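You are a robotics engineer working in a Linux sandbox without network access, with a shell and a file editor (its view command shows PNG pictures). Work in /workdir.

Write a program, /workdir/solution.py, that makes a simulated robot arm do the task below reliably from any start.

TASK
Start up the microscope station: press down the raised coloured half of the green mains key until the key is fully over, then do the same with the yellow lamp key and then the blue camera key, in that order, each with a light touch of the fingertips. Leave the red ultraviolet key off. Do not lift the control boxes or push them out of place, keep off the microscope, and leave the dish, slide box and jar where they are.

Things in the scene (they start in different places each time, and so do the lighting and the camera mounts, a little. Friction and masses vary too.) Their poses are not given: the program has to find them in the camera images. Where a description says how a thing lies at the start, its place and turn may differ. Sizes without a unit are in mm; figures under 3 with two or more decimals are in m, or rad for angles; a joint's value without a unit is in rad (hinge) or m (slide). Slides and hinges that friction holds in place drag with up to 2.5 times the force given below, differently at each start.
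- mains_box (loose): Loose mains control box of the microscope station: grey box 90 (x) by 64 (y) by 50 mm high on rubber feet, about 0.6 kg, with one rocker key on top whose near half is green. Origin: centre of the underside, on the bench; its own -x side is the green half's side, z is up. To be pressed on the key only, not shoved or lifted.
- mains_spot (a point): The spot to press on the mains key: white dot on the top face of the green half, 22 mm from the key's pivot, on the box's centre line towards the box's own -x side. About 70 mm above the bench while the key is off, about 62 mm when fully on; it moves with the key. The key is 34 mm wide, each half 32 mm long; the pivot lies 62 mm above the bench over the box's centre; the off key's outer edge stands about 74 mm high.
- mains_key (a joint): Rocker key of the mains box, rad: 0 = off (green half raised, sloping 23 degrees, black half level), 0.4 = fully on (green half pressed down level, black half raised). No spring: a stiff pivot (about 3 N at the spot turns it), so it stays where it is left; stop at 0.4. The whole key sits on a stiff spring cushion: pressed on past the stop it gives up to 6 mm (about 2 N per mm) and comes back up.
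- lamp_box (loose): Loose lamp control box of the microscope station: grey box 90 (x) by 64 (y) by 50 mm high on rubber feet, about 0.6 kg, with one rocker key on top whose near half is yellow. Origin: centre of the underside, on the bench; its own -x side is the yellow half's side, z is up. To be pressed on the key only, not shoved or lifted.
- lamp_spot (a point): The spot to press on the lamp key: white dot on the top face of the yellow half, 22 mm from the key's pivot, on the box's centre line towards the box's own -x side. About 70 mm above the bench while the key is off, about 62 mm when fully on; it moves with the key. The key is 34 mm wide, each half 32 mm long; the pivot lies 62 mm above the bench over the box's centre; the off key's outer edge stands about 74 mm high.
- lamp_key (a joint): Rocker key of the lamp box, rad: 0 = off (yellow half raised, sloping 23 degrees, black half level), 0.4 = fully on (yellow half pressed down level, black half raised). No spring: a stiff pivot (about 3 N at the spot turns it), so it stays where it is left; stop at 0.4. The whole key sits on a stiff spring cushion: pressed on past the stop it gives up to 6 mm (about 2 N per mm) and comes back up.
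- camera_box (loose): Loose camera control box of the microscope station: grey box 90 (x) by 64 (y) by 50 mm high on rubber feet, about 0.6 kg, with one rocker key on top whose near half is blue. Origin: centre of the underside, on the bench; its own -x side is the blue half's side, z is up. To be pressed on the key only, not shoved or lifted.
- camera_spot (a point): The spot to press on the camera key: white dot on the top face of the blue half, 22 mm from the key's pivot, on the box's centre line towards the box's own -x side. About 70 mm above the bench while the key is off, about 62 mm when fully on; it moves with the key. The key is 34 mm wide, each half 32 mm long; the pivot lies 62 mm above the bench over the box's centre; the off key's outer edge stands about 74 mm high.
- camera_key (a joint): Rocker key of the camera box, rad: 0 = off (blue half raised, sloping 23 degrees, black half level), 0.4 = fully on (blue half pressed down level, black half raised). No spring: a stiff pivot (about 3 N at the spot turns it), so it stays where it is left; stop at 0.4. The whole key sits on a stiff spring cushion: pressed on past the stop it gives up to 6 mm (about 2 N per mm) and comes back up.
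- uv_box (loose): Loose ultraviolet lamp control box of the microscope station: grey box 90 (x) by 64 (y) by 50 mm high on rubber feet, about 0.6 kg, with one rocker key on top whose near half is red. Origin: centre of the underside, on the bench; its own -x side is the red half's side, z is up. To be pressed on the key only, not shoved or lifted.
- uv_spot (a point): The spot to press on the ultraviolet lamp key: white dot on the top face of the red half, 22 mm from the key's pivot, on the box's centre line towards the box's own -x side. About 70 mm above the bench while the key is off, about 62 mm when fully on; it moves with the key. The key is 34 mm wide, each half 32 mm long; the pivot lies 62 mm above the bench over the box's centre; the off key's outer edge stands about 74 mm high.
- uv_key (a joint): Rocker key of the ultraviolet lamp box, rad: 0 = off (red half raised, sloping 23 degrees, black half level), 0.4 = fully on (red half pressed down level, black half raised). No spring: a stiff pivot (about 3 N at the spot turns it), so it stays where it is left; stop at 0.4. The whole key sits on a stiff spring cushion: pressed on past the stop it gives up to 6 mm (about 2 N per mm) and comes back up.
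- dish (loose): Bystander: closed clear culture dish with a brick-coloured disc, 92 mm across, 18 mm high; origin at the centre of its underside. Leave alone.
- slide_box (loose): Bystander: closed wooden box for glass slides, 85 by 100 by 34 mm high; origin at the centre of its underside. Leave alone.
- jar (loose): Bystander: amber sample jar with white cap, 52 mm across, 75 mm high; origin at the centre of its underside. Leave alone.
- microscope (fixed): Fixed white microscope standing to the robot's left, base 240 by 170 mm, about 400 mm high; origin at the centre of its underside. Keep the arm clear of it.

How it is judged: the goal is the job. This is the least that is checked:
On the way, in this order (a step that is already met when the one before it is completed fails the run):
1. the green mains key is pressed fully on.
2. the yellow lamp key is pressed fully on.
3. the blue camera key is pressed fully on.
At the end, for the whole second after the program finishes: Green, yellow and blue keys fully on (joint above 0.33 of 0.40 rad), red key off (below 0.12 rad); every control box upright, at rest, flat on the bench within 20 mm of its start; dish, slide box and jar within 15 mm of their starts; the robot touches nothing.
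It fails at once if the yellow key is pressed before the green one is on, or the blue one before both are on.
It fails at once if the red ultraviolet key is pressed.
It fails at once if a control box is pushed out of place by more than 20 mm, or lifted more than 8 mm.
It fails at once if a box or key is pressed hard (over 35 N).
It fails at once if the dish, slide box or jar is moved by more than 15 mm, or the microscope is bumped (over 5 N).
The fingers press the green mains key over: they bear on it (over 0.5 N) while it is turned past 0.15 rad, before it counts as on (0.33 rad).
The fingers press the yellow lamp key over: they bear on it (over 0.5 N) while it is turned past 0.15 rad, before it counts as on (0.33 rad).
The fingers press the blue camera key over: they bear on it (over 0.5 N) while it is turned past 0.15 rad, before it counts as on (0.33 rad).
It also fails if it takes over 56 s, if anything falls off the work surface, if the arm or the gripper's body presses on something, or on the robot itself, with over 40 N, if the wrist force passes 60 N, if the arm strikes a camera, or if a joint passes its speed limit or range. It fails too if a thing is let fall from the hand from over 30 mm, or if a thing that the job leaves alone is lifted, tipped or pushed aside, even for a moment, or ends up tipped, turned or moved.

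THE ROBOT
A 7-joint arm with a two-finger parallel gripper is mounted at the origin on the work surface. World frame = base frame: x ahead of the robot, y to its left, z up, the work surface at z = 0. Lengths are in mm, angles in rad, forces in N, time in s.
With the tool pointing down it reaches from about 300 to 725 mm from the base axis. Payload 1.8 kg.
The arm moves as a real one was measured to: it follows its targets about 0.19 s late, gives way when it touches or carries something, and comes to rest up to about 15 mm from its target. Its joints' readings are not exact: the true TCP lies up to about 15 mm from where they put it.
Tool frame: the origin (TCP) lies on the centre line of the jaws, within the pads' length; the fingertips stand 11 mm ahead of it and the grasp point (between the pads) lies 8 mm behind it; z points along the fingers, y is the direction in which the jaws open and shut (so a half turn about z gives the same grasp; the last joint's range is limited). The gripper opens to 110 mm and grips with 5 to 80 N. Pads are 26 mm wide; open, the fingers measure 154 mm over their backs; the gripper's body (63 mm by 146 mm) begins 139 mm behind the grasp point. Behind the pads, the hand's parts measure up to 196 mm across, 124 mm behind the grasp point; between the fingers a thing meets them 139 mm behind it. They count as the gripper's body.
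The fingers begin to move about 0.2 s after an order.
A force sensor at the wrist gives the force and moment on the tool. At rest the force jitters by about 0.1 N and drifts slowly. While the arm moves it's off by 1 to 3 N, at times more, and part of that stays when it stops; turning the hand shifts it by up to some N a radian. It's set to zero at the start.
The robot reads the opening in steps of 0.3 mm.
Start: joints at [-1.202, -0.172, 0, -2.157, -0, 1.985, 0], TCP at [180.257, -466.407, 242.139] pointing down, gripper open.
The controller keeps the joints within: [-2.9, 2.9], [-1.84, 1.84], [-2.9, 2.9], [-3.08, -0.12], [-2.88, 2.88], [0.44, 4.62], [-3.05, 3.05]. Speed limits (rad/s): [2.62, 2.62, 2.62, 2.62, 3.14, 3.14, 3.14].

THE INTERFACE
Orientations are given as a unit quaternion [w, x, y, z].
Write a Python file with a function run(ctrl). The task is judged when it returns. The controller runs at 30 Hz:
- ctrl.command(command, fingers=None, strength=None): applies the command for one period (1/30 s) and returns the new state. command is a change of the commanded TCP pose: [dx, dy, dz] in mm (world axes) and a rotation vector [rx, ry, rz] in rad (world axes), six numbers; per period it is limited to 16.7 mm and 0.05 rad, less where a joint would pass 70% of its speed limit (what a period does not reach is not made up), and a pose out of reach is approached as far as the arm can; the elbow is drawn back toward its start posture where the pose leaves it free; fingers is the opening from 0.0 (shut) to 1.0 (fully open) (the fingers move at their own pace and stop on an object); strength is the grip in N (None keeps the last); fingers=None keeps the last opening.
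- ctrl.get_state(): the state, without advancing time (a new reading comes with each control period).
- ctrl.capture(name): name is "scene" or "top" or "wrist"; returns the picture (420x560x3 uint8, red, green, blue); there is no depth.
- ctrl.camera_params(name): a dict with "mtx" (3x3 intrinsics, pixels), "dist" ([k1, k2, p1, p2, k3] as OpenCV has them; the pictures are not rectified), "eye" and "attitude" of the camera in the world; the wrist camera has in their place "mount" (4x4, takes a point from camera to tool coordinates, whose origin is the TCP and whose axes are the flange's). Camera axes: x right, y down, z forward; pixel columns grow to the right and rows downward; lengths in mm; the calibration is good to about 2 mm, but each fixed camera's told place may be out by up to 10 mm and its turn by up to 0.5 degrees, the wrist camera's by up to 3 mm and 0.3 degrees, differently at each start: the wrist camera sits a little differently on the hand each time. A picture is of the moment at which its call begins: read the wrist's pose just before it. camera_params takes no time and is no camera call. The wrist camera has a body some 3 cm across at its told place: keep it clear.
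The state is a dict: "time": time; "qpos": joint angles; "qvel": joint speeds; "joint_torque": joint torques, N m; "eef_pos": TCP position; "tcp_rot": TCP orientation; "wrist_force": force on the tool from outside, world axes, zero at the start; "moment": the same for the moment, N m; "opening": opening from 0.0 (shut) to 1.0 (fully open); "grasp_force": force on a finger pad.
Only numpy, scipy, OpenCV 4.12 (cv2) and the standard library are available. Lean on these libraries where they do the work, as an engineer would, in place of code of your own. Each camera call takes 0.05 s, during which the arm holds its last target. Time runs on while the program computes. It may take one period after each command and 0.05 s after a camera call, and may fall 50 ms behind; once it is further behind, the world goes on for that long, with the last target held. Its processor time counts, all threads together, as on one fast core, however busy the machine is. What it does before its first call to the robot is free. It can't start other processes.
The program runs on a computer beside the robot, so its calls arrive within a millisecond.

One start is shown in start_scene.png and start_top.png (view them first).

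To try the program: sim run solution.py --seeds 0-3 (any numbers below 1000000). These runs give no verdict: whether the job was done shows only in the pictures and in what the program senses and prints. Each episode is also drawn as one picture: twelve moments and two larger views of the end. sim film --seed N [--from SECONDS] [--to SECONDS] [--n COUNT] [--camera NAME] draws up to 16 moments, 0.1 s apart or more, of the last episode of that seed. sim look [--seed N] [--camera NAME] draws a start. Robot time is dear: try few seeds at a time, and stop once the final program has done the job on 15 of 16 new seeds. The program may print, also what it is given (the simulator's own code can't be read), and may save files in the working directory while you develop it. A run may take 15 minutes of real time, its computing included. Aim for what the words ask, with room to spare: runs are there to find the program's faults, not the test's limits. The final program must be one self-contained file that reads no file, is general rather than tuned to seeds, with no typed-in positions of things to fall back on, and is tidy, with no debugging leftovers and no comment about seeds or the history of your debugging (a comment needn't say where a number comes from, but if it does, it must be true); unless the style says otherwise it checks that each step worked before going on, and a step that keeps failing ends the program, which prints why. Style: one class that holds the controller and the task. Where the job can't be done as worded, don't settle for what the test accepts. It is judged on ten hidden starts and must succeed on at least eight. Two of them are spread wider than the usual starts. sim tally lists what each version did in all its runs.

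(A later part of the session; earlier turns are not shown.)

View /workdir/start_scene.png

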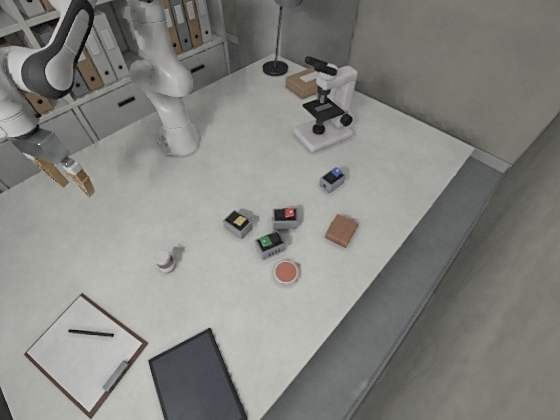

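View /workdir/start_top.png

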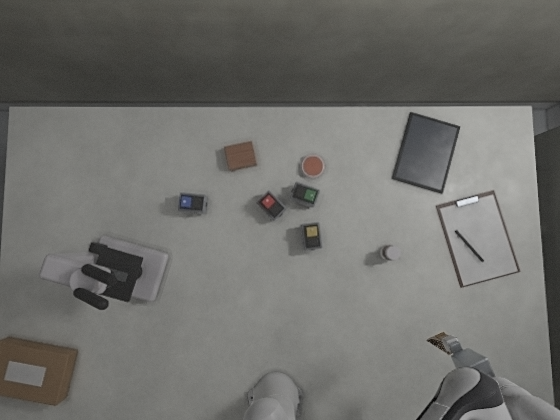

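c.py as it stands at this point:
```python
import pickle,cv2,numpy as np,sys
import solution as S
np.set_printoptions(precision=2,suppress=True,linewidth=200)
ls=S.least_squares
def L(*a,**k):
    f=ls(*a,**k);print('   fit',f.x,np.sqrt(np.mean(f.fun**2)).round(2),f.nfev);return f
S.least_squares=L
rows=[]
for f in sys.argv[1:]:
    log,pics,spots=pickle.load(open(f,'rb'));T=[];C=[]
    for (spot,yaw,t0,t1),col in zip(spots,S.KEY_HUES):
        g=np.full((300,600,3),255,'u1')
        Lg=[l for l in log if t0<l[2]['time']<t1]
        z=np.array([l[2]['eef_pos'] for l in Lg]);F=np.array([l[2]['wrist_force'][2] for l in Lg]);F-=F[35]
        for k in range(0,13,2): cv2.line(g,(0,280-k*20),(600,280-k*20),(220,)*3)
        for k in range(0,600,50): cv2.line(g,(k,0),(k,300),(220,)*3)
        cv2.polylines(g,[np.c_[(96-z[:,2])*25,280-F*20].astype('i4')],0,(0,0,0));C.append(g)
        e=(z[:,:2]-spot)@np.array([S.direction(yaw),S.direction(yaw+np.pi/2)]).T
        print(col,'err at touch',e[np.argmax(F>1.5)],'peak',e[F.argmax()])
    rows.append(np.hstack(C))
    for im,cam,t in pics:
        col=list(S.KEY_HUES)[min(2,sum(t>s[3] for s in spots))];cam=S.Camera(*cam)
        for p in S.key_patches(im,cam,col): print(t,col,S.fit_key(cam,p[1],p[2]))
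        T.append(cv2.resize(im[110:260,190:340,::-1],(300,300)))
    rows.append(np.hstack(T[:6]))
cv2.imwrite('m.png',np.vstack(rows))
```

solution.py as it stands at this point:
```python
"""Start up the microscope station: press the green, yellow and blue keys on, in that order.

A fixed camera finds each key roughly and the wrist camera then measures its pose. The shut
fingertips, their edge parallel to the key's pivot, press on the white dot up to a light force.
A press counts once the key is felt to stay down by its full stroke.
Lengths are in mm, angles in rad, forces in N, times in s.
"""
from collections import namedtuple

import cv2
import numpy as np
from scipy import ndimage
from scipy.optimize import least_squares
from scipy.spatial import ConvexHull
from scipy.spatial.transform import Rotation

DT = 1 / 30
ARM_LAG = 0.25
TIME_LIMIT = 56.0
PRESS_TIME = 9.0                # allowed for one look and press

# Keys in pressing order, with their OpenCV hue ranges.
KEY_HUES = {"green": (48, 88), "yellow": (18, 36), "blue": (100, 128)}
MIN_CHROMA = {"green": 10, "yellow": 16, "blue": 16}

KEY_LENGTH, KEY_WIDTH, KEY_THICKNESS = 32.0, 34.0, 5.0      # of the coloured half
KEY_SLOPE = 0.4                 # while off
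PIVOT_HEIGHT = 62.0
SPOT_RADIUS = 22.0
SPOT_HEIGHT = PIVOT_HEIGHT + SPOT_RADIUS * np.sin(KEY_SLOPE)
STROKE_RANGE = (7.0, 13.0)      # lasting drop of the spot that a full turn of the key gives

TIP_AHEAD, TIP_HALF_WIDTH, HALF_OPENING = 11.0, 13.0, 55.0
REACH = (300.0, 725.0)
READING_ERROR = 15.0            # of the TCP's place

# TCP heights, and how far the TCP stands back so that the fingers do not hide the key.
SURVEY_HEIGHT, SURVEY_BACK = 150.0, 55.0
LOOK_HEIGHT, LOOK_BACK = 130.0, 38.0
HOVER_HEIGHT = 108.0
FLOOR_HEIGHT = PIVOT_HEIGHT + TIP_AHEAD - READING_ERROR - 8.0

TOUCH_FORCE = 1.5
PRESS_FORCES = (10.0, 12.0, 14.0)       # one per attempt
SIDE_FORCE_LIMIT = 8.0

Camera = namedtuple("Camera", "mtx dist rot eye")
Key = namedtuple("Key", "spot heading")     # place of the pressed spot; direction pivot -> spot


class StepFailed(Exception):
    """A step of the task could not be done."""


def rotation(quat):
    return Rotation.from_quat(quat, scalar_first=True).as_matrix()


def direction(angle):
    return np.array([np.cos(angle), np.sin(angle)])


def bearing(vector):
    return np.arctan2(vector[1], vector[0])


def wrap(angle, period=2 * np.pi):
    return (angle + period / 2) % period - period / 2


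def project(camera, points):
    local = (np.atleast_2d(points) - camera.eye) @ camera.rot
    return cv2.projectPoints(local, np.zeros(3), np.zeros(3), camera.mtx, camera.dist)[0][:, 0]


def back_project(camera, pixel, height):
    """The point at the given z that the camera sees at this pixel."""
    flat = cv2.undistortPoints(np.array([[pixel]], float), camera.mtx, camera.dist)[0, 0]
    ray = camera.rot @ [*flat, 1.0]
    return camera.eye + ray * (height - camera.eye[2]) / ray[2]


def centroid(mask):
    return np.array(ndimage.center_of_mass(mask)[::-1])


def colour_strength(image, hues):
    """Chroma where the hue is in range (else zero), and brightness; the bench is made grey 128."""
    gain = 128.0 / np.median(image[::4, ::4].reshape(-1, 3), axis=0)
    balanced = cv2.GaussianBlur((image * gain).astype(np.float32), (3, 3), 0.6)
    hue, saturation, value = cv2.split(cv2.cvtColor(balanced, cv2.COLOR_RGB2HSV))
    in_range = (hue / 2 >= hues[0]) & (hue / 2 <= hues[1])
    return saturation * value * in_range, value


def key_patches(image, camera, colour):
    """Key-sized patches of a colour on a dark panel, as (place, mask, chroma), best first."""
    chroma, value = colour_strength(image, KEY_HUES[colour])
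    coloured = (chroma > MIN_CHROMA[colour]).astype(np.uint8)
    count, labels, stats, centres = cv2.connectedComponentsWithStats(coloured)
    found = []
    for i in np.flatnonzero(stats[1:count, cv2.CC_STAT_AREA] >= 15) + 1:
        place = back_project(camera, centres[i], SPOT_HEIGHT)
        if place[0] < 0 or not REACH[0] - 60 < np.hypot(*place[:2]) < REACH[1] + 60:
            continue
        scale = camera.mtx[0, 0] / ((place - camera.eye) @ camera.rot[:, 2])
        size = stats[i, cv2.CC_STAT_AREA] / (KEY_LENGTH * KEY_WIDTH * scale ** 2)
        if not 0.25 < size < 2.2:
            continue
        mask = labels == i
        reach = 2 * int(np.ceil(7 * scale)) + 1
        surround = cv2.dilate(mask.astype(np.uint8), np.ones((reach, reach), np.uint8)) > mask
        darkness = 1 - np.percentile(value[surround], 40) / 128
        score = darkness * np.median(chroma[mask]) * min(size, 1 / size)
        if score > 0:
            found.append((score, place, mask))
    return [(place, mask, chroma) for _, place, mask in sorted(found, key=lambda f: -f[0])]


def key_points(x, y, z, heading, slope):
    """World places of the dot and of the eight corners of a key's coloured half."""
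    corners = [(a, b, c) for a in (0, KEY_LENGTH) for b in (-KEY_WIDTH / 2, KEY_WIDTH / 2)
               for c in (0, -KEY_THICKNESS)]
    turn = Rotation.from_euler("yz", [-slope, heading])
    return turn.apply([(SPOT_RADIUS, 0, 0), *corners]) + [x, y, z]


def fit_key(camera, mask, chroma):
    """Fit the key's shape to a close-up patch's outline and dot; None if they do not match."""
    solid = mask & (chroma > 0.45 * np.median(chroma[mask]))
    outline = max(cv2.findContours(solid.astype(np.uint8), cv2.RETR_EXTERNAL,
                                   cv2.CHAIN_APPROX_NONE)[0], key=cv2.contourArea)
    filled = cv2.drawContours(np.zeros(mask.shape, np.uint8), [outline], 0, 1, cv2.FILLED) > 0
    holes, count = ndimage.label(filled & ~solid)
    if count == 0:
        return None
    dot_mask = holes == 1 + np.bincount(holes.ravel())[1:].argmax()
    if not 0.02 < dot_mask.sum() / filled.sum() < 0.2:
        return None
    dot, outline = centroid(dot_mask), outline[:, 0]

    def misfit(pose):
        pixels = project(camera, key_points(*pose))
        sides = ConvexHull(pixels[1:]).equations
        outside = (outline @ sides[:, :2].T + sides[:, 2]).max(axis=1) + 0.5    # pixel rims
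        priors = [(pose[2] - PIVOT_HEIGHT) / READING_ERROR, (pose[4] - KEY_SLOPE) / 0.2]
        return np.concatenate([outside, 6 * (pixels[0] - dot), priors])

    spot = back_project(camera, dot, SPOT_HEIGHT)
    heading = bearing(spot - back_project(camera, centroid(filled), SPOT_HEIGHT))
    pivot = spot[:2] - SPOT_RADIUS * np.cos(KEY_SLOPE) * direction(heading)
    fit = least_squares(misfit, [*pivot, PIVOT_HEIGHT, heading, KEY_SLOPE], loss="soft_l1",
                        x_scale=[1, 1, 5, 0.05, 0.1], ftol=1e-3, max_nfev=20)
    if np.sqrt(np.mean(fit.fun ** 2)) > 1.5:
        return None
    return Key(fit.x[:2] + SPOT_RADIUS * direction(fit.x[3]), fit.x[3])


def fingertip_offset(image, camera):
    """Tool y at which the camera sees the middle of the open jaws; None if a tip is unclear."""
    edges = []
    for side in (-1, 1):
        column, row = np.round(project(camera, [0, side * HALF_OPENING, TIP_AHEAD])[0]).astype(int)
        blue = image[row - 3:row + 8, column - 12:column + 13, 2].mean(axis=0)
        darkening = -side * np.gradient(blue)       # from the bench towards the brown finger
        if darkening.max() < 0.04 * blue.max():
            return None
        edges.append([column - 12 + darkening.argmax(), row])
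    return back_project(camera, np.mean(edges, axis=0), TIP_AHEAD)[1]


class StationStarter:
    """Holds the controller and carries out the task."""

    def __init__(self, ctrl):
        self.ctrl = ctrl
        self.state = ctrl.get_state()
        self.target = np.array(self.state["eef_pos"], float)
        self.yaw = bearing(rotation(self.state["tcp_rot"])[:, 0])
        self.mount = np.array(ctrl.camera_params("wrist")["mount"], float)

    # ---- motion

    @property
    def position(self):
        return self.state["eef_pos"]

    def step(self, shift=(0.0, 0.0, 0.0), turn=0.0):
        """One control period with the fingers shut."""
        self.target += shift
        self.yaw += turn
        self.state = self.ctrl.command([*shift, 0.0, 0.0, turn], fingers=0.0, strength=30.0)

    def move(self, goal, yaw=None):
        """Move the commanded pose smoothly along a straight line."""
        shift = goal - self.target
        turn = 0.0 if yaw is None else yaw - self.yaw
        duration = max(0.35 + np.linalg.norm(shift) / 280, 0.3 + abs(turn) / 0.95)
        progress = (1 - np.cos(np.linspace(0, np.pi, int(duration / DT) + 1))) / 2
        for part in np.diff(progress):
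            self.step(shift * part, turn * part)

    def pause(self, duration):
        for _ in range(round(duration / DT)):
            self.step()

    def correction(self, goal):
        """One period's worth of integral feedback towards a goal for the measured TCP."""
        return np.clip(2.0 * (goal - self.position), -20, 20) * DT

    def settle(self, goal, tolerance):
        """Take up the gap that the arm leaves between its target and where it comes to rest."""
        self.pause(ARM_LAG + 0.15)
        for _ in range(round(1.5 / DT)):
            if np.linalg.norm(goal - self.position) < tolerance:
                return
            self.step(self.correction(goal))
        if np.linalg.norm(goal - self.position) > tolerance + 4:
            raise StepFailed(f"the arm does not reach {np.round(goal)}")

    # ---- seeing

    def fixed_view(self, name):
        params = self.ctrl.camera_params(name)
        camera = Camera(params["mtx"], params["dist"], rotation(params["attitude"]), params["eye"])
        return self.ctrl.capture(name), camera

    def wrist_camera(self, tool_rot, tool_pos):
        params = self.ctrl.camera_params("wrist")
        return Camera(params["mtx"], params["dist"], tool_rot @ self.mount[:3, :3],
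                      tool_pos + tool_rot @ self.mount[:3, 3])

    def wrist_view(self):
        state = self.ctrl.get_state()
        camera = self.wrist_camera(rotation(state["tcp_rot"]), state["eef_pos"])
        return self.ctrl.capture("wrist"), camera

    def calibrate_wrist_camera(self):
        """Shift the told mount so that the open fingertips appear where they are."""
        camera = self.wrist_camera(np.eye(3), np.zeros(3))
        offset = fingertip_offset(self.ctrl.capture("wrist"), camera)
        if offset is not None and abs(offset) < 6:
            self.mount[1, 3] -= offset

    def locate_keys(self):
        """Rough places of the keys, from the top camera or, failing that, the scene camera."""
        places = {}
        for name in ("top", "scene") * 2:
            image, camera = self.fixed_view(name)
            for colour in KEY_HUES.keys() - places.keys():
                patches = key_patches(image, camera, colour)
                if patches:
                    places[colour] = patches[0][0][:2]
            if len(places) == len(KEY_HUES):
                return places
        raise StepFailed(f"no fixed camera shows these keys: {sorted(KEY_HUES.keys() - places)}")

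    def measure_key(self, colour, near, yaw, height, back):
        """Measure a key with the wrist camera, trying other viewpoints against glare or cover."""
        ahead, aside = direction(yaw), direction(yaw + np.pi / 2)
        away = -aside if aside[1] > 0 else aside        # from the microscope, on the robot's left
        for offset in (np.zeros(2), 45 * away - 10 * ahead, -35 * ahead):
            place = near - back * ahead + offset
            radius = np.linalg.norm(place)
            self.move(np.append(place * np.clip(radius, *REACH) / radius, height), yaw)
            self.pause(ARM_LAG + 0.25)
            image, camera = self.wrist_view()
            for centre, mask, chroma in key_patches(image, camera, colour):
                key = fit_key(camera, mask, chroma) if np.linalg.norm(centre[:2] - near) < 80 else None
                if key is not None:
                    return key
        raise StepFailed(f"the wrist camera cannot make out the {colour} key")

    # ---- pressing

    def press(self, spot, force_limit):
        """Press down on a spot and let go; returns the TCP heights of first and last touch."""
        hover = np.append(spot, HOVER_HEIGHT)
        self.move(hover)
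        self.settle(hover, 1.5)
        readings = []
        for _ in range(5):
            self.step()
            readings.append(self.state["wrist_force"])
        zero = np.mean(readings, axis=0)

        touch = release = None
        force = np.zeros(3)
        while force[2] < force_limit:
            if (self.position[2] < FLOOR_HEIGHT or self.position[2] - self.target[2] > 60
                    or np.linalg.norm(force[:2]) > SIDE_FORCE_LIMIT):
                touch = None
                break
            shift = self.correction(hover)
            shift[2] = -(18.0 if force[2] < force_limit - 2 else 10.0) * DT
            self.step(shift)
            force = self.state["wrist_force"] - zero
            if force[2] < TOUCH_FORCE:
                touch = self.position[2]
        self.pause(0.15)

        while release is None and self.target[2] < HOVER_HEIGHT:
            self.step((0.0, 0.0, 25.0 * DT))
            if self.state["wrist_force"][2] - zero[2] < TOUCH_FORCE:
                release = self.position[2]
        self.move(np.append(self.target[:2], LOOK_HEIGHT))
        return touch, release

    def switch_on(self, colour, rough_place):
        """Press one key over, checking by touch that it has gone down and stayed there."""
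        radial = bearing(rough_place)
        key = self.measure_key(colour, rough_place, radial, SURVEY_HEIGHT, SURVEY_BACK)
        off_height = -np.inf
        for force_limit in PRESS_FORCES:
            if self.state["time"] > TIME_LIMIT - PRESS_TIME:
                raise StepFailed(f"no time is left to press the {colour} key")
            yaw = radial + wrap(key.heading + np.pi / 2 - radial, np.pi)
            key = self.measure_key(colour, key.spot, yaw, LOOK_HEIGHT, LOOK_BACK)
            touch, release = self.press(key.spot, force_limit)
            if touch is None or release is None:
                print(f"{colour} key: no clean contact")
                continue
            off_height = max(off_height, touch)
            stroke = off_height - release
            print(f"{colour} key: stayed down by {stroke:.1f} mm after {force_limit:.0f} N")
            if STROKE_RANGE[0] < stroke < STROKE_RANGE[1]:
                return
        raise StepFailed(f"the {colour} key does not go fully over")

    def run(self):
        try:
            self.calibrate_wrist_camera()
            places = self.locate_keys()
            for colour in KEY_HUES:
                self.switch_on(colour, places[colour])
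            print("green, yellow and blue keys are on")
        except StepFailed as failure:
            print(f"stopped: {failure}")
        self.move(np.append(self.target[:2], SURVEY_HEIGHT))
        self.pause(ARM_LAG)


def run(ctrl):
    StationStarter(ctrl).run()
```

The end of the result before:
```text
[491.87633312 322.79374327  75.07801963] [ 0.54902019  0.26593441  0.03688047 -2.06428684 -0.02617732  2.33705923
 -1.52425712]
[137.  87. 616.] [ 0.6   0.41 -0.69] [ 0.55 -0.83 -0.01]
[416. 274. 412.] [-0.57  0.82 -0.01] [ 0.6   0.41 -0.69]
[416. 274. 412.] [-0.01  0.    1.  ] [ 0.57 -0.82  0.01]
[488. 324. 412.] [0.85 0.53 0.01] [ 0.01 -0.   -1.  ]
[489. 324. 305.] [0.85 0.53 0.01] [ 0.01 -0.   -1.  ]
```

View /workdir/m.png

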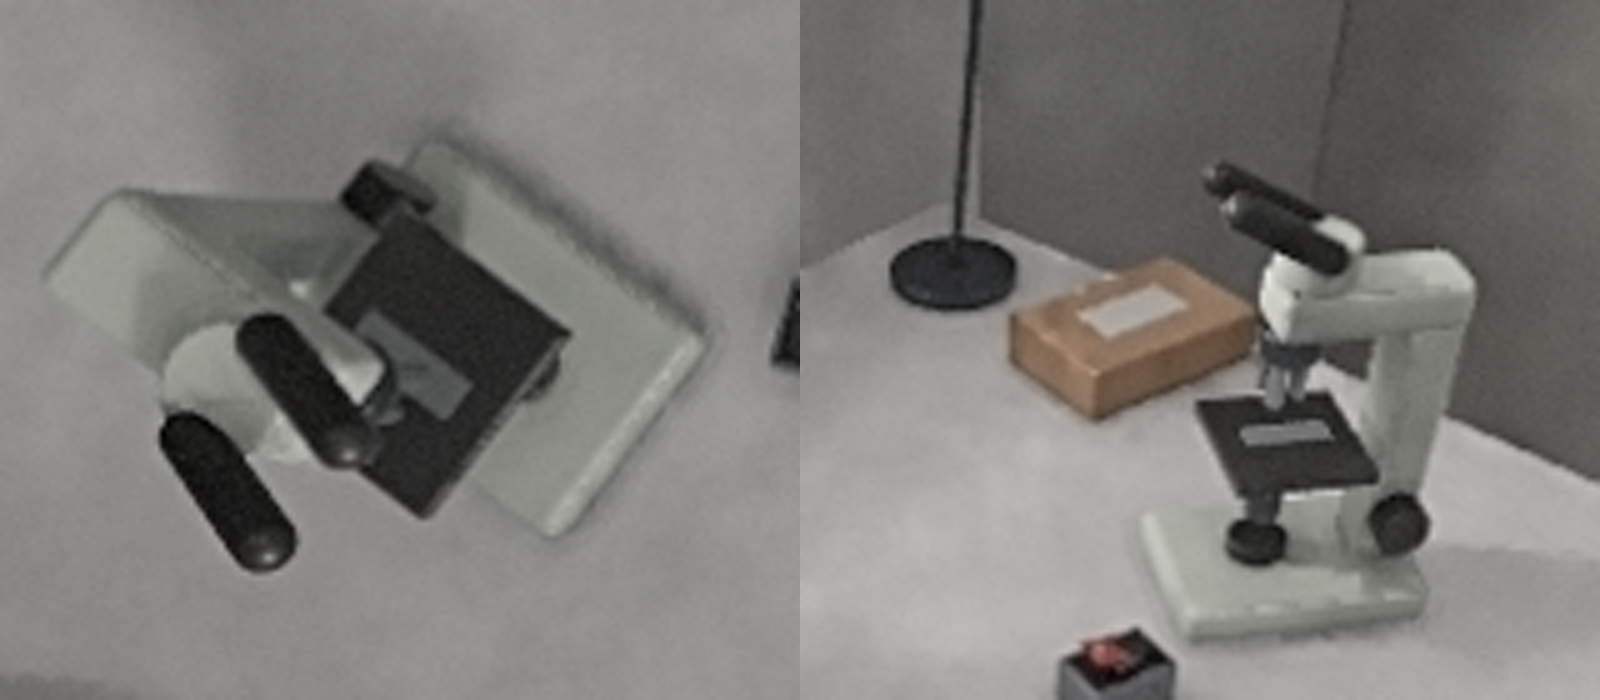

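```bash
cd /workdir; cat > f.py <<'E'
import pickle,cv2,numpy as np
import solution as S
np.set_printoptions(precision=0,suppress=True,linewidth=200)
cp,log,pics=pickle.load(open('d/p1.pkl','rb'))
C={n:S.Camera(c['mtx'],c['dist'],S.rotation(c['attitude']),c['eye']) for n,c in cp.items() if n!='wrist'}
for z in (360,380,400,420): print(S.back_project(C['top'],(80,278),z),S.back_project(C['scene'],(327,61.6),z))
cam=C['top'];S.KEY_HUES['red']=(0,5);S.MIN_CHROMA['red']=16
out=[]
for i in [*range(1,7),*range(8,32),*range(33,73)]:
    im=cv2.imread(f'pics/look_{i}.png')[:,:,::-1]
    K=[S.key_patches(im,cam,c)[0][0] for c in ['green','yellow','blue']]
    b=im*128./np.median(im.reshape(-1,3),axis=0);r=cv2.GaussianBlur(b[...,0]-b[...,1:].max(2),(5,5),2)*(cv2.blur((b.mean(2)<70)*1.,(21,21))>.15);r[330:]=0;r[:,420:]=0
    y,x=np.unravel_index(r.argmax(),r.shape);K.append(S.back_project(cam,(x,y),70))
    m=(b.max(2)<65).astype('u1');m[:130]=0;m[325:]=0;m[:,170:]=0;m=cv2.morphologyEx(m,cv2.MORPH_OPEN,np.ones((7,7)))
    y,x=np.nonzero(m);j=(y-.3*x).argmax();far=S.back_project(cam,(x[j],y[j]-5),390)
    far=far[:2];near=far+63*S.direction(S.bearing(far)-np.pi/2)
    for k in K:
        u=k[:2]/np.linalg.norm(k[:2]);d=near-k[:2];out.append((u[0]*d[1]-u[1]*d[0],d@u,i,*k[:2],*near,np.degrees(S.bearing(k)),np.degrees(S.bearing(near))))
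out=np.array(sorted(out));print(out[:16]);print(np.percentile(np.hypot(out[:,3],out[:,4]),[0,2,50,98,100]),np.percentile(out[:,7],[0,2,98,100]),np.percentile(out[:,8],[0,5,50,100]))
E
python3 f.py
```

```text
[418. 495. 360.] [406. 505. 360.]
[420. 484. 380.] [430. 466. 380.]
[422. 472. 400.] [455. 428. 400.]
[424. 461. 420.] [479. 389. 420.]
[[  26.  116.   52.  436.  292.  518.  378.   34.   36.]
 [  66.   84.    3.  510.  259.  555.  355.   27.   33.]
 [  68.  116.   51.  452.  279.  515.  398.   32.   38.]
 [  92.   67.   22.  502.  286.  515.  398.   30.   38.]
 [  99.  122.    2.  435.  328.  473.  481.   37.   45.]
 [ 106.  127.    6.  422.  353.  452.  515.   40.   49.]
 [ 108.  149.   65.  431.  290.  494.  463.   34.   43.]
 [ 112.  -26.   55.  598.  335.  521.  420.   29.   39.]
 [ 115.   14.   46.  550.  311.  505.  418.   30.   40.]
 [ 132.   74.    4.  532.  215.  551.  365.   22.   34.]
 [ 133.  -20.   19.  660.  277.  590.  392.   23.   34.]
 [ 138.   94.    1.  443.  332.  436.  499.   37.   49.]
 [ 145. -143.   44.  619.  337.  423.  396.   29.   43.]
 [ 153.   46.   71.  538.  276.  508.  433.   27.   40.]
 [ 156. -117.   34.  569.  380.  385.  444.   34.   49.]
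 [ 162.  156.   56.  429.  209.  499.  423.   26.   40.]]
[ 430.  452.  597.  713. 1336.] [-37. -33.  33.  40.] [33. 34. 47. 59.]
```

```bash
cd /workdir; python3 - <<'E'
s=open('solution.py').read()
def rep(a,b):
    global s
    assert s.count(a)==1,a
    s=s.replace(a,b)
def between(a,b,new):
    global s
    i=s.index(a);j=s.index(b);s=s[:i]+new+s[j:]
rep('''press on the white dot up to a light force.
A press counts once the key is felt to stay down by its full stroke.''','''press on the white dot until the key's stop
is felt. A press counts once the key is also felt to stay down as the fingers let go.''')
rep('STROKE_RANGE = (7.0, 13.0)      # lasting drop of the spot that a full turn of the key gives','STROKE_RANGE = (6.0, 13.0)      # lasting drop under the fingertips when a key goes over')
rep('HOVER_HEIGHT = 108.0','HOVER_HEIGHT = 112.0')
between('TOUCH_FORCE =','Camera = ','''# Towards the microscope's side the hand leans right, which keeps the forearm off the eyepieces.
FULL_LEAN, FULL_LEAN_Y = 0.22, 180.0

ATTEMPTS = 3
PRESS_SPEED, RELEASE_SPEED = 15.0, 25.0
TOUCH_FORCE, FORCE_LIMIT, SIDE_FORCE_LIMIT = 2.0, 15.0, 8.0
# A turning key drags with a steady force; at its stop the force climbs this much over this travel.
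STOP_RISE, STOP_TRAVEL = 2.2, 2.0

''')
rep('''def project(camera''','''def hand_attitude(yaw, place):
    """Tool pointing down with its x axis at this yaw, leant as suits this place on the bench."""
    lean = FULL_LEAN * np.clip(place[1] / FULL_LEAN_Y, 0, 1)
    return Rotation.from_euler("xzx", [np.pi, yaw, lean])


def project(camera''')
rep("+ 0.5    # pixel rims","+ OUTLINE_INSET")
rep('''
KEY_LENGTH, KEY''','''OUTLINE_INSET = 0.25            # pixels by which a traced outline lies inside the true edge

KEY_LENGTH, KEY''')
rep('''        self.yaw = bearing(rotation(self.state["tcp_rot"])[:, 0])
''','''        self.attitude = Rotation.from_quat(self.state["tcp_rot"], scalar_first=True)
''')
between('    def step(','    def pause(','''    def step(self, shift=(0.0, 0.0, 0.0), turn=(0.0, 0.0, 0.0)):
        """One control period with the fingers shut."""
        self.target += shift
        self.attitude = Rotation.from_rotvec(turn) * self.attitude
        self.state = self.ctrl.command([*shift, *turn], fingers=0.0, strength=30.0)

    def move(self, goal, attitude=None):
        """Move the commanded pose smoothly, on an arc around the base."""
        turn = np.zeros(3) if attitude is None else (attitude * self.attitude.inv()).as_rotvec()
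        start, end = (np.array([np.hypot(*p[:2]), bearing(p), p[2]]) for p in (self.target, goal))
        duration = max(0.35 + np.linalg.norm(goal - self.target) / 280,
                       0.3 + np.linalg.norm(turn) / 0.95)
        progress = (1 - np.cos(np.linspace(0, np.pi, int(duration / DT) + 1))) / 2
        for done, part in zip(progress[1:], np.diff(progress)):
            radius, angle, height = start + done * (end - start)
            self.step(np.append(radius * direction(angle), height) - self.target, turn * part)

''')
between('    def measure_key(','    def run(self)','''    def measure_key(self, colour, near, yaw, height, back):
        """Measure a key with the wrist camera, trying other viewpoints against glare or cover."""
        attitude = hand_attitude(yaw, near)
        viewpoint = near - attitude.apply([back, 0, height - SPOT_HEIGHT])[:2]
        for offset, rise in (((0, 0), 0), ((0, -55), 30), (-45 * direction(yaw), 30)):
            place = viewpoint + offset
            radius = np.linalg.norm(place)
            self.move(np.append(place * np.clip(radius, *REACH) / radius, height + rise), attitude)
            self.pause(ARM_LAG + 0.25)
            image, camera = self.wrist_view()
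            for centre, mask, chroma in key_patches(image, camera, colour):
                if np.linalg.norm(centre[:2] - near) < 80:
                    key = fit_key(camera, mask, chroma)
                    if key is not None:
                        return key
        raise StepFailed(f"the wrist camera cannot make out the {colour} key")

    # ---- pressing

    def hover_over(self, spot):
        """Bring the fingertips to rest over a spot; returns the TCP goal and the force at rest."""
        goal = np.append(spot - self.attitude.apply([0, 0, TIP_AHEAD])[:2], HOVER_HEIGHT)
        self.move(goal)
        self.settle(goal, 1.5)
        readings = []
        for _ in range(5):
            self.step()
            readings.append(self.state["wrist_force"])
        return goal, np.mean(readings, axis=0)

    def push_down(self, goal, zero, off_height):
        """Press until the key's stop is felt or a limit is met.

        Returns whether the stop was felt, and the highest TCP height at which this key has been
        touched so far (off_height from earlier attempts).
        """
        heights, forces = [], []
        touch = self.position[2]
        while self.position[2] > FLOOR_HEIGHT and self.position[2] - self.target[2] < 60:
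            self.step(np.append(self.correction(goal)[:2], -PRESS_SPEED * DT))
            height, force = self.position[2], self.state["wrist_force"] - zero
            heights.append(height)
            forces.append(force[2])
            if force[2] < TOUCH_FORCE:
                touch = height
                continue
            top = max(off_height, touch)
            rise = force[2] - np.interp(-height - STOP_TRAVEL, -np.array(heights), forces)
            if top - height > STROKE_RANGE[0] + STOP_TRAVEL and rise > STOP_RISE:
                return True, top
            if force[2] > FORCE_LIMIT or np.linalg.norm(force[:2]) > SIDE_FORCE_LIMIT:
                return False, top
        return False, off_height

    def let_go(self, zero):
        """Rise off the key; returns the TCP height at which the touch ends."""
        while self.state["wrist_force"][2] - zero[2] > TOUCH_FORCE and self.target[2] < HOVER_HEIGHT:
            self.step((0.0, 0.0, RELEASE_SPEED * DT))
        height = self.position[2]
        self.move(np.append(self.target[:2], LOOK_HEIGHT))
        return height

    def switch_on(self, colour, rough_place):
        """Press one key over, checking by touch that it has met its stop and stayed down."""
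        radial = bearing(rough_place)
        key = self.measure_key(colour, rough_place, radial, SURVEY_HEIGHT, SURVEY_BACK)
        yaw = radial + wrap(key.heading + np.pi / 2 - radial, np.pi)
        off_height = -np.inf
        for _ in range(ATTEMPTS):
            if self.state["time"] > TIME_LIMIT - PRESS_TIME:
                raise StepFailed(f"no time is left to press the {colour} key")
            key = self.measure_key(colour, key.spot, yaw, LOOK_HEIGHT, LOOK_BACK)
            goal, zero = self.hover_over(key.spot)
            at_stop, off_height = self.push_down(goal, zero, off_height)
            stroke = off_height - self.let_go(zero)
            if at_stop and STROKE_RANGE[0] < stroke < STROKE_RANGE[1]:
                print(f"{colour} key is on: stop felt, stayed down by {stroke:.1f} mm")
                return
            print(f"{colour} key not confirmed: stop felt {at_stop}, stroke {stroke:.1f} mm")
        raise StepFailed(f"the {colour} key does not go fully over")

''')
rep("PRESS_TIME = 9.0 ","PRESS_TIME = 9.5 ")
open('solution.py','w').write(s)
E
cat > mkdev.sh <<'E'
sed '/^def run(ctrl)/,$d' solution.py > dev.py
cat >> dev.py <<'F'
import pickle
class Dev(StationStarter):
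    def step(self,*a,**k):
        super().step(*a,**k); self.log.append((self.target.copy(),0,self.state))
    def wrist_view(self):
        r=super().wrist_view(); self.pics.append((r[0],tuple(r[1]),self.state['time'])); return r
    def hover_over(self,spot):
        self.t0=self.state['time'];r=super().hover_over(spot);self.g=r[0][:2];return r
    def let_go(self,z):
        r=super().let_go(z); print('  press',self.g.round(1),round(r,1),round(self.t0,1),round(self.state['time'],1)); self.spots.append((self.g,bearing(self.attitude.apply([1,0,0])),self.t0,self.state['time'])); return r
def run(ctrl):
    d=Dev(ctrl);d.log=[];d.pics=[];d.spots=[];d.run();print('mount',d.mount[1,3],'T',d.state['time'])
    pickle.dump((d.log,d.pics,d.spots),open('d/%d.pkl'%d.spots[0][0][0],'wb'))
    out=[]
    for g,yaw,_,_ in d.spots:   # side-on views of the pressed keys
        d.move(np.append(d.target[:2],160)); att=hand_attitude(yaw,g)
        d.move(np.append(g-135*direction(yaw),160),att); d.pause(.5); im,cam=d.wrist_view()
        x,y=project(cam,[*g,68])[0].astype(int); out.append(cv2.resize(cv2.getRectSubPix(im[:,:,::-1].copy(),(130,90),(int(x),int(y))),None,fx=4,fy=4,interpolation=cv2.INTER_CUBIC))
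    cv2.imwrite('d/%d.png'%d.spots[0][0][0],np.hstack(out))
F
E
sh mkdev.sh; rm d/[0-9]*; sim run dev.py --seeds 32,42,50; ls d
```

```text
seed 32: ran (41.45 s)
  peaks (forces smoothed over 0.04 s; joint_speed as a share of its limit): {'wrist_N': 9.3, 'joint_speed': 0.43}
  printed:
      press [697.6 119.3] 80.8 4.6 11.5
    green key is on: stop felt, stayed down by 10.3 mm
      press [551.7  29.4] 79.6 14.5 21.6
    yellow key is on: stop felt, stayed down by 8.2 mm
      press [561.6 351.9] 81.9 25.4 32.4
    blue key is on: stop felt, stayed down by 8.2 mm
    green, yellow and blue keys are on
    mount 5.480060157370269 T 33.0333
seed 42: ran (44.18 s)
  peaks (forces smoothed over 0.04 s; joint_speed as a share of its limit): {'wrist_N': 10.39, 'joint_speed': 0.4}
  printed:
      press [ 482.3 -123.3] 78.9 4.7 11.7
    green key is on: stop felt, stayed down by 8.6 mm
      press [ 533.8 -324.8] 80.5 15.1 22.1
    yellow key is on: stop felt, stayed down by 10.1 mm
      press [600.4 292.8] 80.2 26.4 33.0
    blue key is on: stop felt, stayed down by 10.0 mm
    green, yellow and blue keys are on
    mount 5.848546544805268 T 33.6333
seed 50: ran (45.82 s)
  peaks (forces smoothed over 0.04 s; joint_speed as a share of its limit): {'wrist_N': 9.87, 'joint_speed': 0.45}
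  printed:
      press [460.   41.7] 79.1 5.2 11.8
    green key is on: stop felt, stayed down by 8.4 mm
      press [ 625.9 -108.9] 80.7 16.4 22.8
    yellow key is on: stop felt, stayed down by 9.7 mm
      press [ 536.9 -277.5] 80.4 26.9 34.0
    blue key is on: stop felt, stayed down by 9.9 mm
    green, yellow and blue keys are on
    mount 3.6377781324399856 T 34.6667
seed 32 drawn, picture: /workdir/pics/film_7_32.png
seed 42 drawn, picture: /workdir/pics/film_7_42.png
seed 50 drawn, picture: /workdir/pics/film_7_50.png
3 run
459.pkl
459.png
482.pkl
482.png
697.pkl
697.png
p1.pkl
```

```bash
cd /workdir; python3 c.py d/697.pkl d/482.pkl; sim film --seed 32 --from 23 --to 33 --n 6 --camera top;  sim film --seed 42 --from 24 --to 34 --n 6 --camera top; python3 -c "
import cv2,glob,numpy as np
I=[cv2.imread(f) for f in sorted(glob.glob('pics/part_*_[34]2.png'))];cv2.imwrite('m3.png',np.vstack(I))
cv2.imwrite('m2.png',np.vstack([cv2.imread(f) for f in glob.glob('d/*.png')]))"
```

View /workdir/m.png

View /workdir/m2.png

View /workdir/m3.png

```text
green err at touch [-1.79  0.21] peak [-0.72 -1.32]
yellow err at touch [ 1.87 -1.05] peak [1.81 0.64]
blue err at touch [-0.33 -0.15] peak [ 0.79 -2.14]
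   fit [692.94 142.1   74.52  -1.38   0.44] 0.36 6
3.6 green Key(spot=array([697.1, 120.5]), heading=np.float64(-1.3805341627417576))
   fit [693.27 142.52  73.67  -1.37   0.44] 0.33 7
4.6167 green Key(spot=array([697.61, 120.96]), heading=np.float64(-1.3720547267716818))
   fit [561.91  10.43  79.34   2.08   0.43] 0.45 7
13.2333 yellow Key(spot=array([551.17,  29.63]), heading=np.float64(2.080637089073909))
   fit [562.39  10.63  77.17   2.08   0.43] 0.37 7
14.5167 yellow Key(spot=array([551.68,  29.84]), heading=np.float64(2.079481675680969))
14.5167 yellow None
   fit [583.09 357.48  71.25   3.27   0.41] 0.45 7
23.4667 blue Key(spot=array([561.27, 354.63]), heading=np.float64(3.271281336277926))
   fit [583.42 357.27  71.6    3.28   0.38] 0.63 7
25.45 blue Key(spot=array([561.62, 354.3 ]), heading=np.float64(3.2768991346583185))
green err at touch [ 0.45 -1.59] peak [ 0.61 -0.25]
yellow err at touch [-0.04  0.11] peak [ 0.63 -1.84]
blue err at touch [-0.48 -0.29] peak [ 1.25 -0.11]
   fit [ 501.27 -134.29   74.71    2.62    0.44] 0.45 6
2.5333 green Key(spot=array([ 482.2 , -123.32]), heading=np.float64(2.619471206949351))
   fit [ 501.28 -134.46   71.58    2.61    0.42] 0.49 7
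4.7167 green Key(spot=array([ 482.29, -123.35]), heading=np.float64(2.612162124600588))
   fit [ 542.03 -304.     78.25   -1.95    0.44] 0.41 7
14.1 yellow Key(spot=array([ 533.85, -324.42]), heading=np.float64(-1.95198116983663))
   fit [ 542.02 -304.39   75.32   -1.96    0.43] 0.36 8
15.1167 yellow Key(spot=array([ 533.77, -324.78]), heading=np.float64(-1.9551659442988887))
   fit [601.53 315.63  75.31  -1.6    0.42] 0.43 6
25.0667 blue Key(spot=array([600.81, 293.65]), heading=np.float64(-1.6035722411584004))
   fit [601.32 317.2   71.92  -1.61   0.41] 0.43 7
26.4167 blue Key(spot=array([600.41, 295.22]), heading=np.float64(-1.6119228248943422))
picture: /workdir/pics/part_3_32.png
picture: /workdir/pics/part_4_42.png
```

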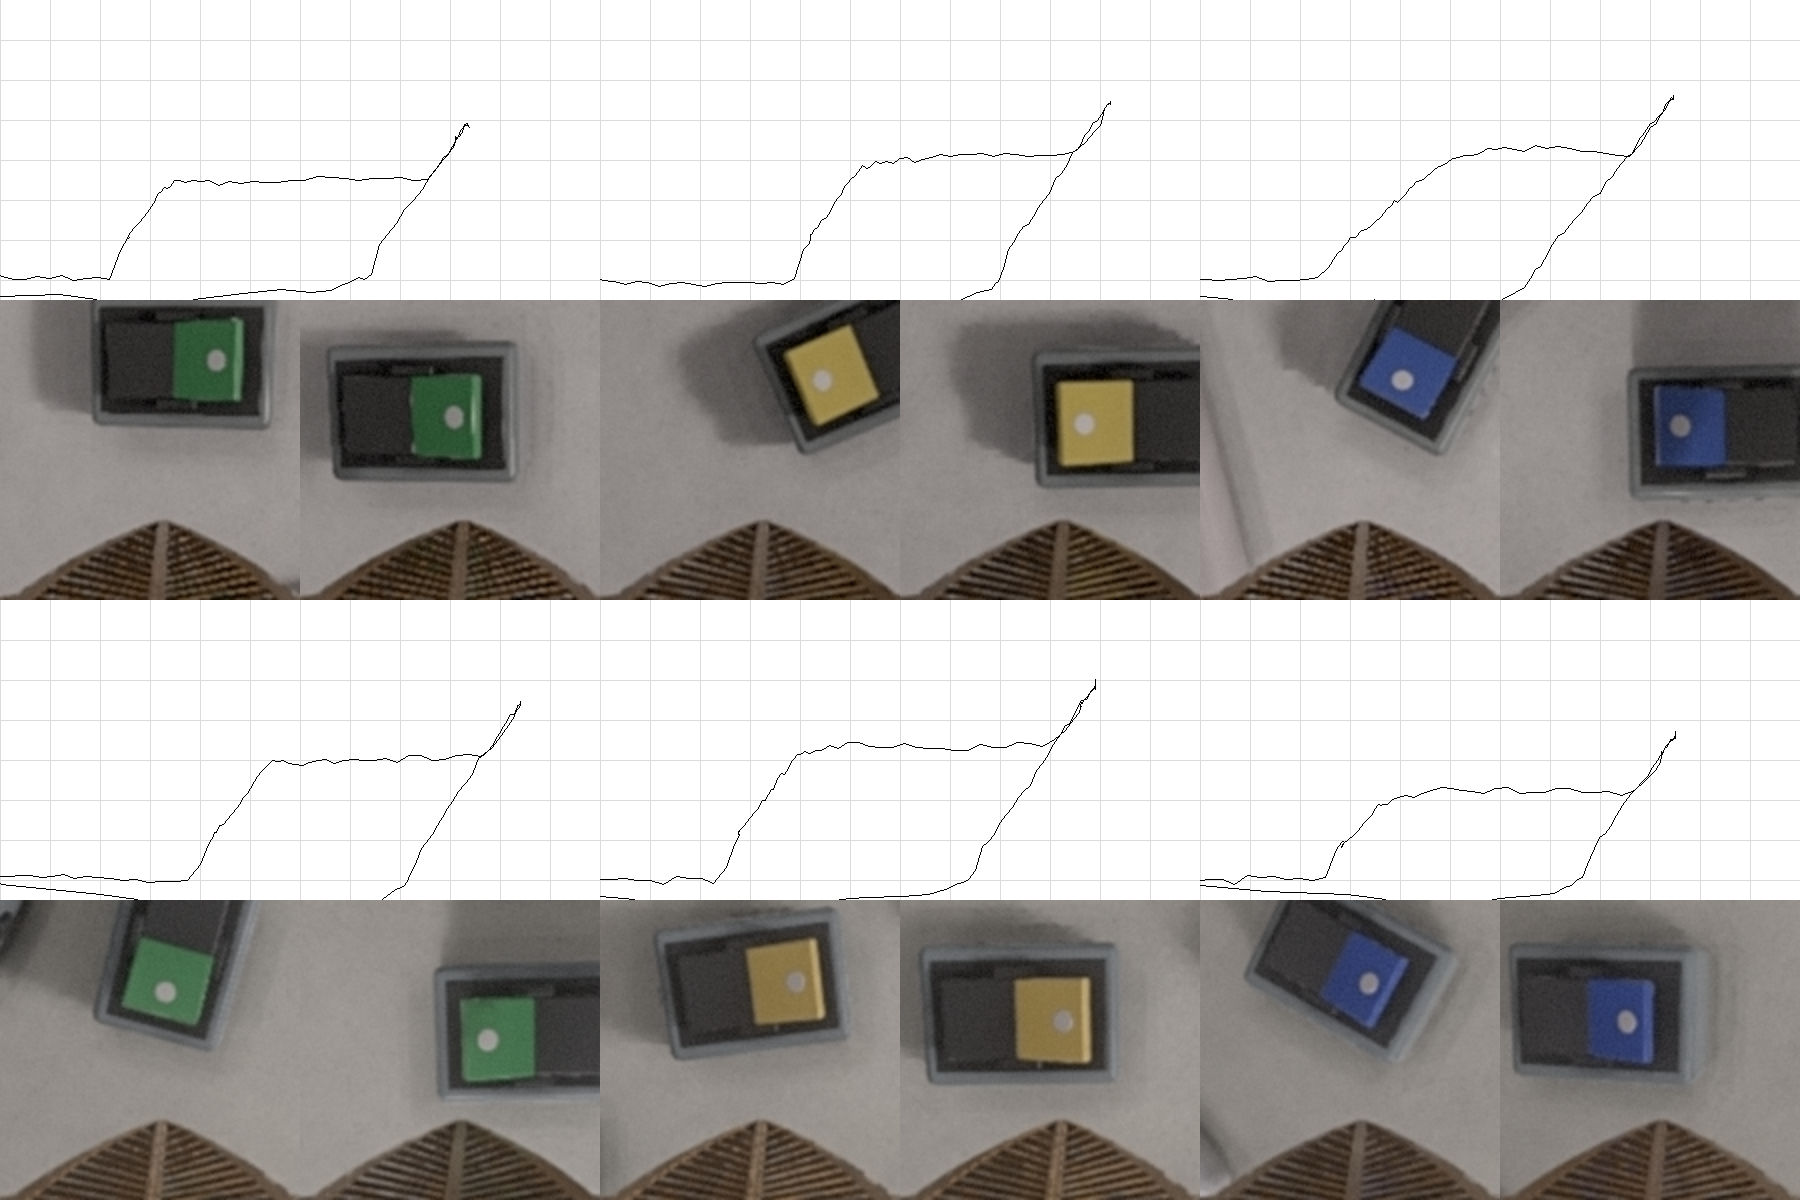

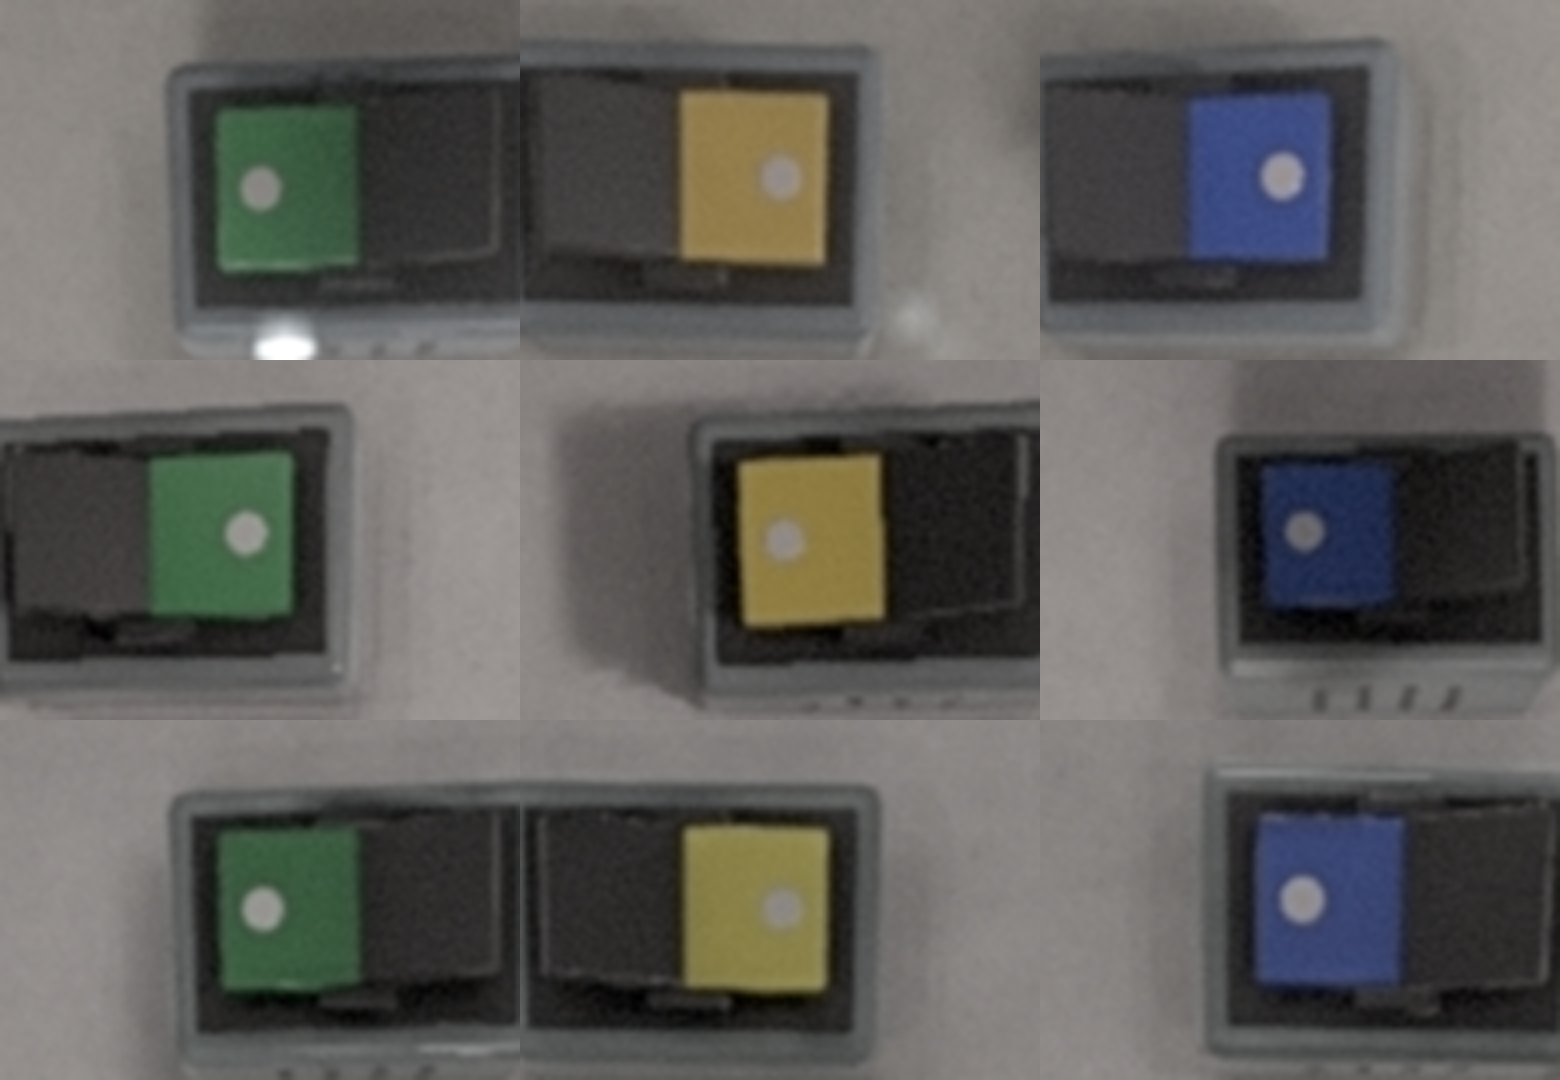

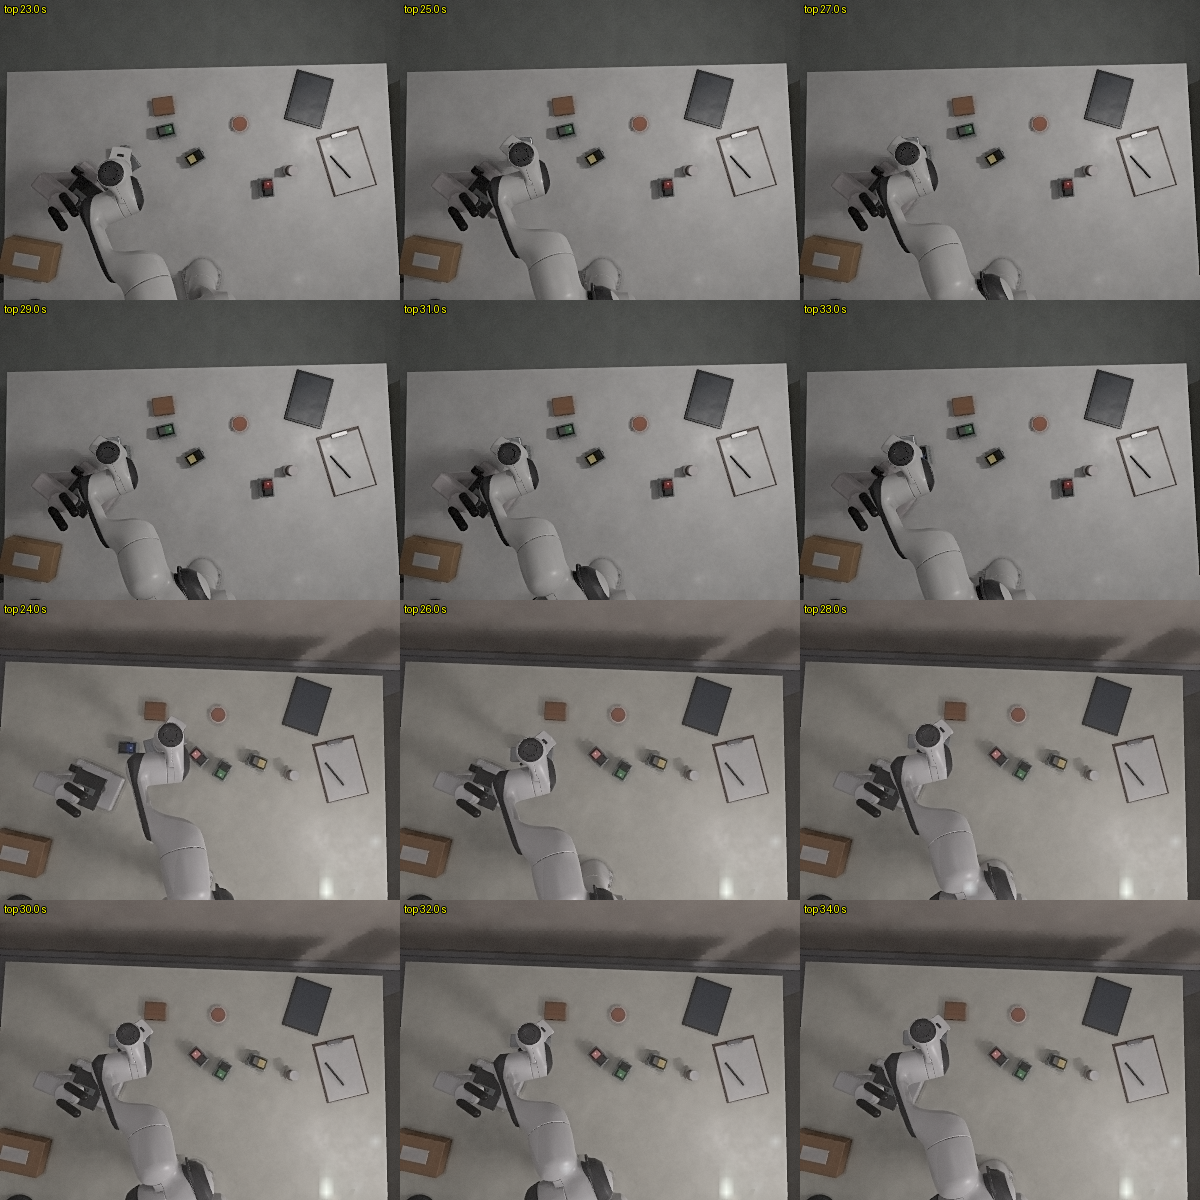

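```bash
cd /workdir; cat > g.py <<'E'
import pickle,numpy as np
exec('def fk'+open('e.py').read().split('def fk')[1].split('log,_')[0])
np.set_printoptions(precision=2,suppress=True)
for f,eye in (('697',(385,444,380)),('482',(423,396,380))):
    log,_,sp=pickle.load(open(f'd/{f}.pkl','rb'));best=[]
    for l in log[::3]:
        T=fk(l[2]['qpos'])[4];P=np.array([T@[0,80,z,1] for z in range(-220,1,10)])[:,:3]
        d=np.linalg.norm(P-eye,axis=1);best.append((d.min()-50-15,l[2]['time'],P[d.argmin()],l[2]['qpos']))
    print(min(best,key=lambda b:b[0]))
E
python3 g.py
```

```text
(np.float64(76.80117720453273), 30.9333, array([454.46, 325.91, 416.56]), array([ 0.39,  0.41,  0.11, -1.89,  0.21,  2.38, -1.37]))
(np.float64(81.98917030493956), 31.6333, array([501.5 , 278.35, 420.02]), array([ 0.28,  0.44,  0.11, -1.82,  0.2 ,  2.31,  0.27]))
```

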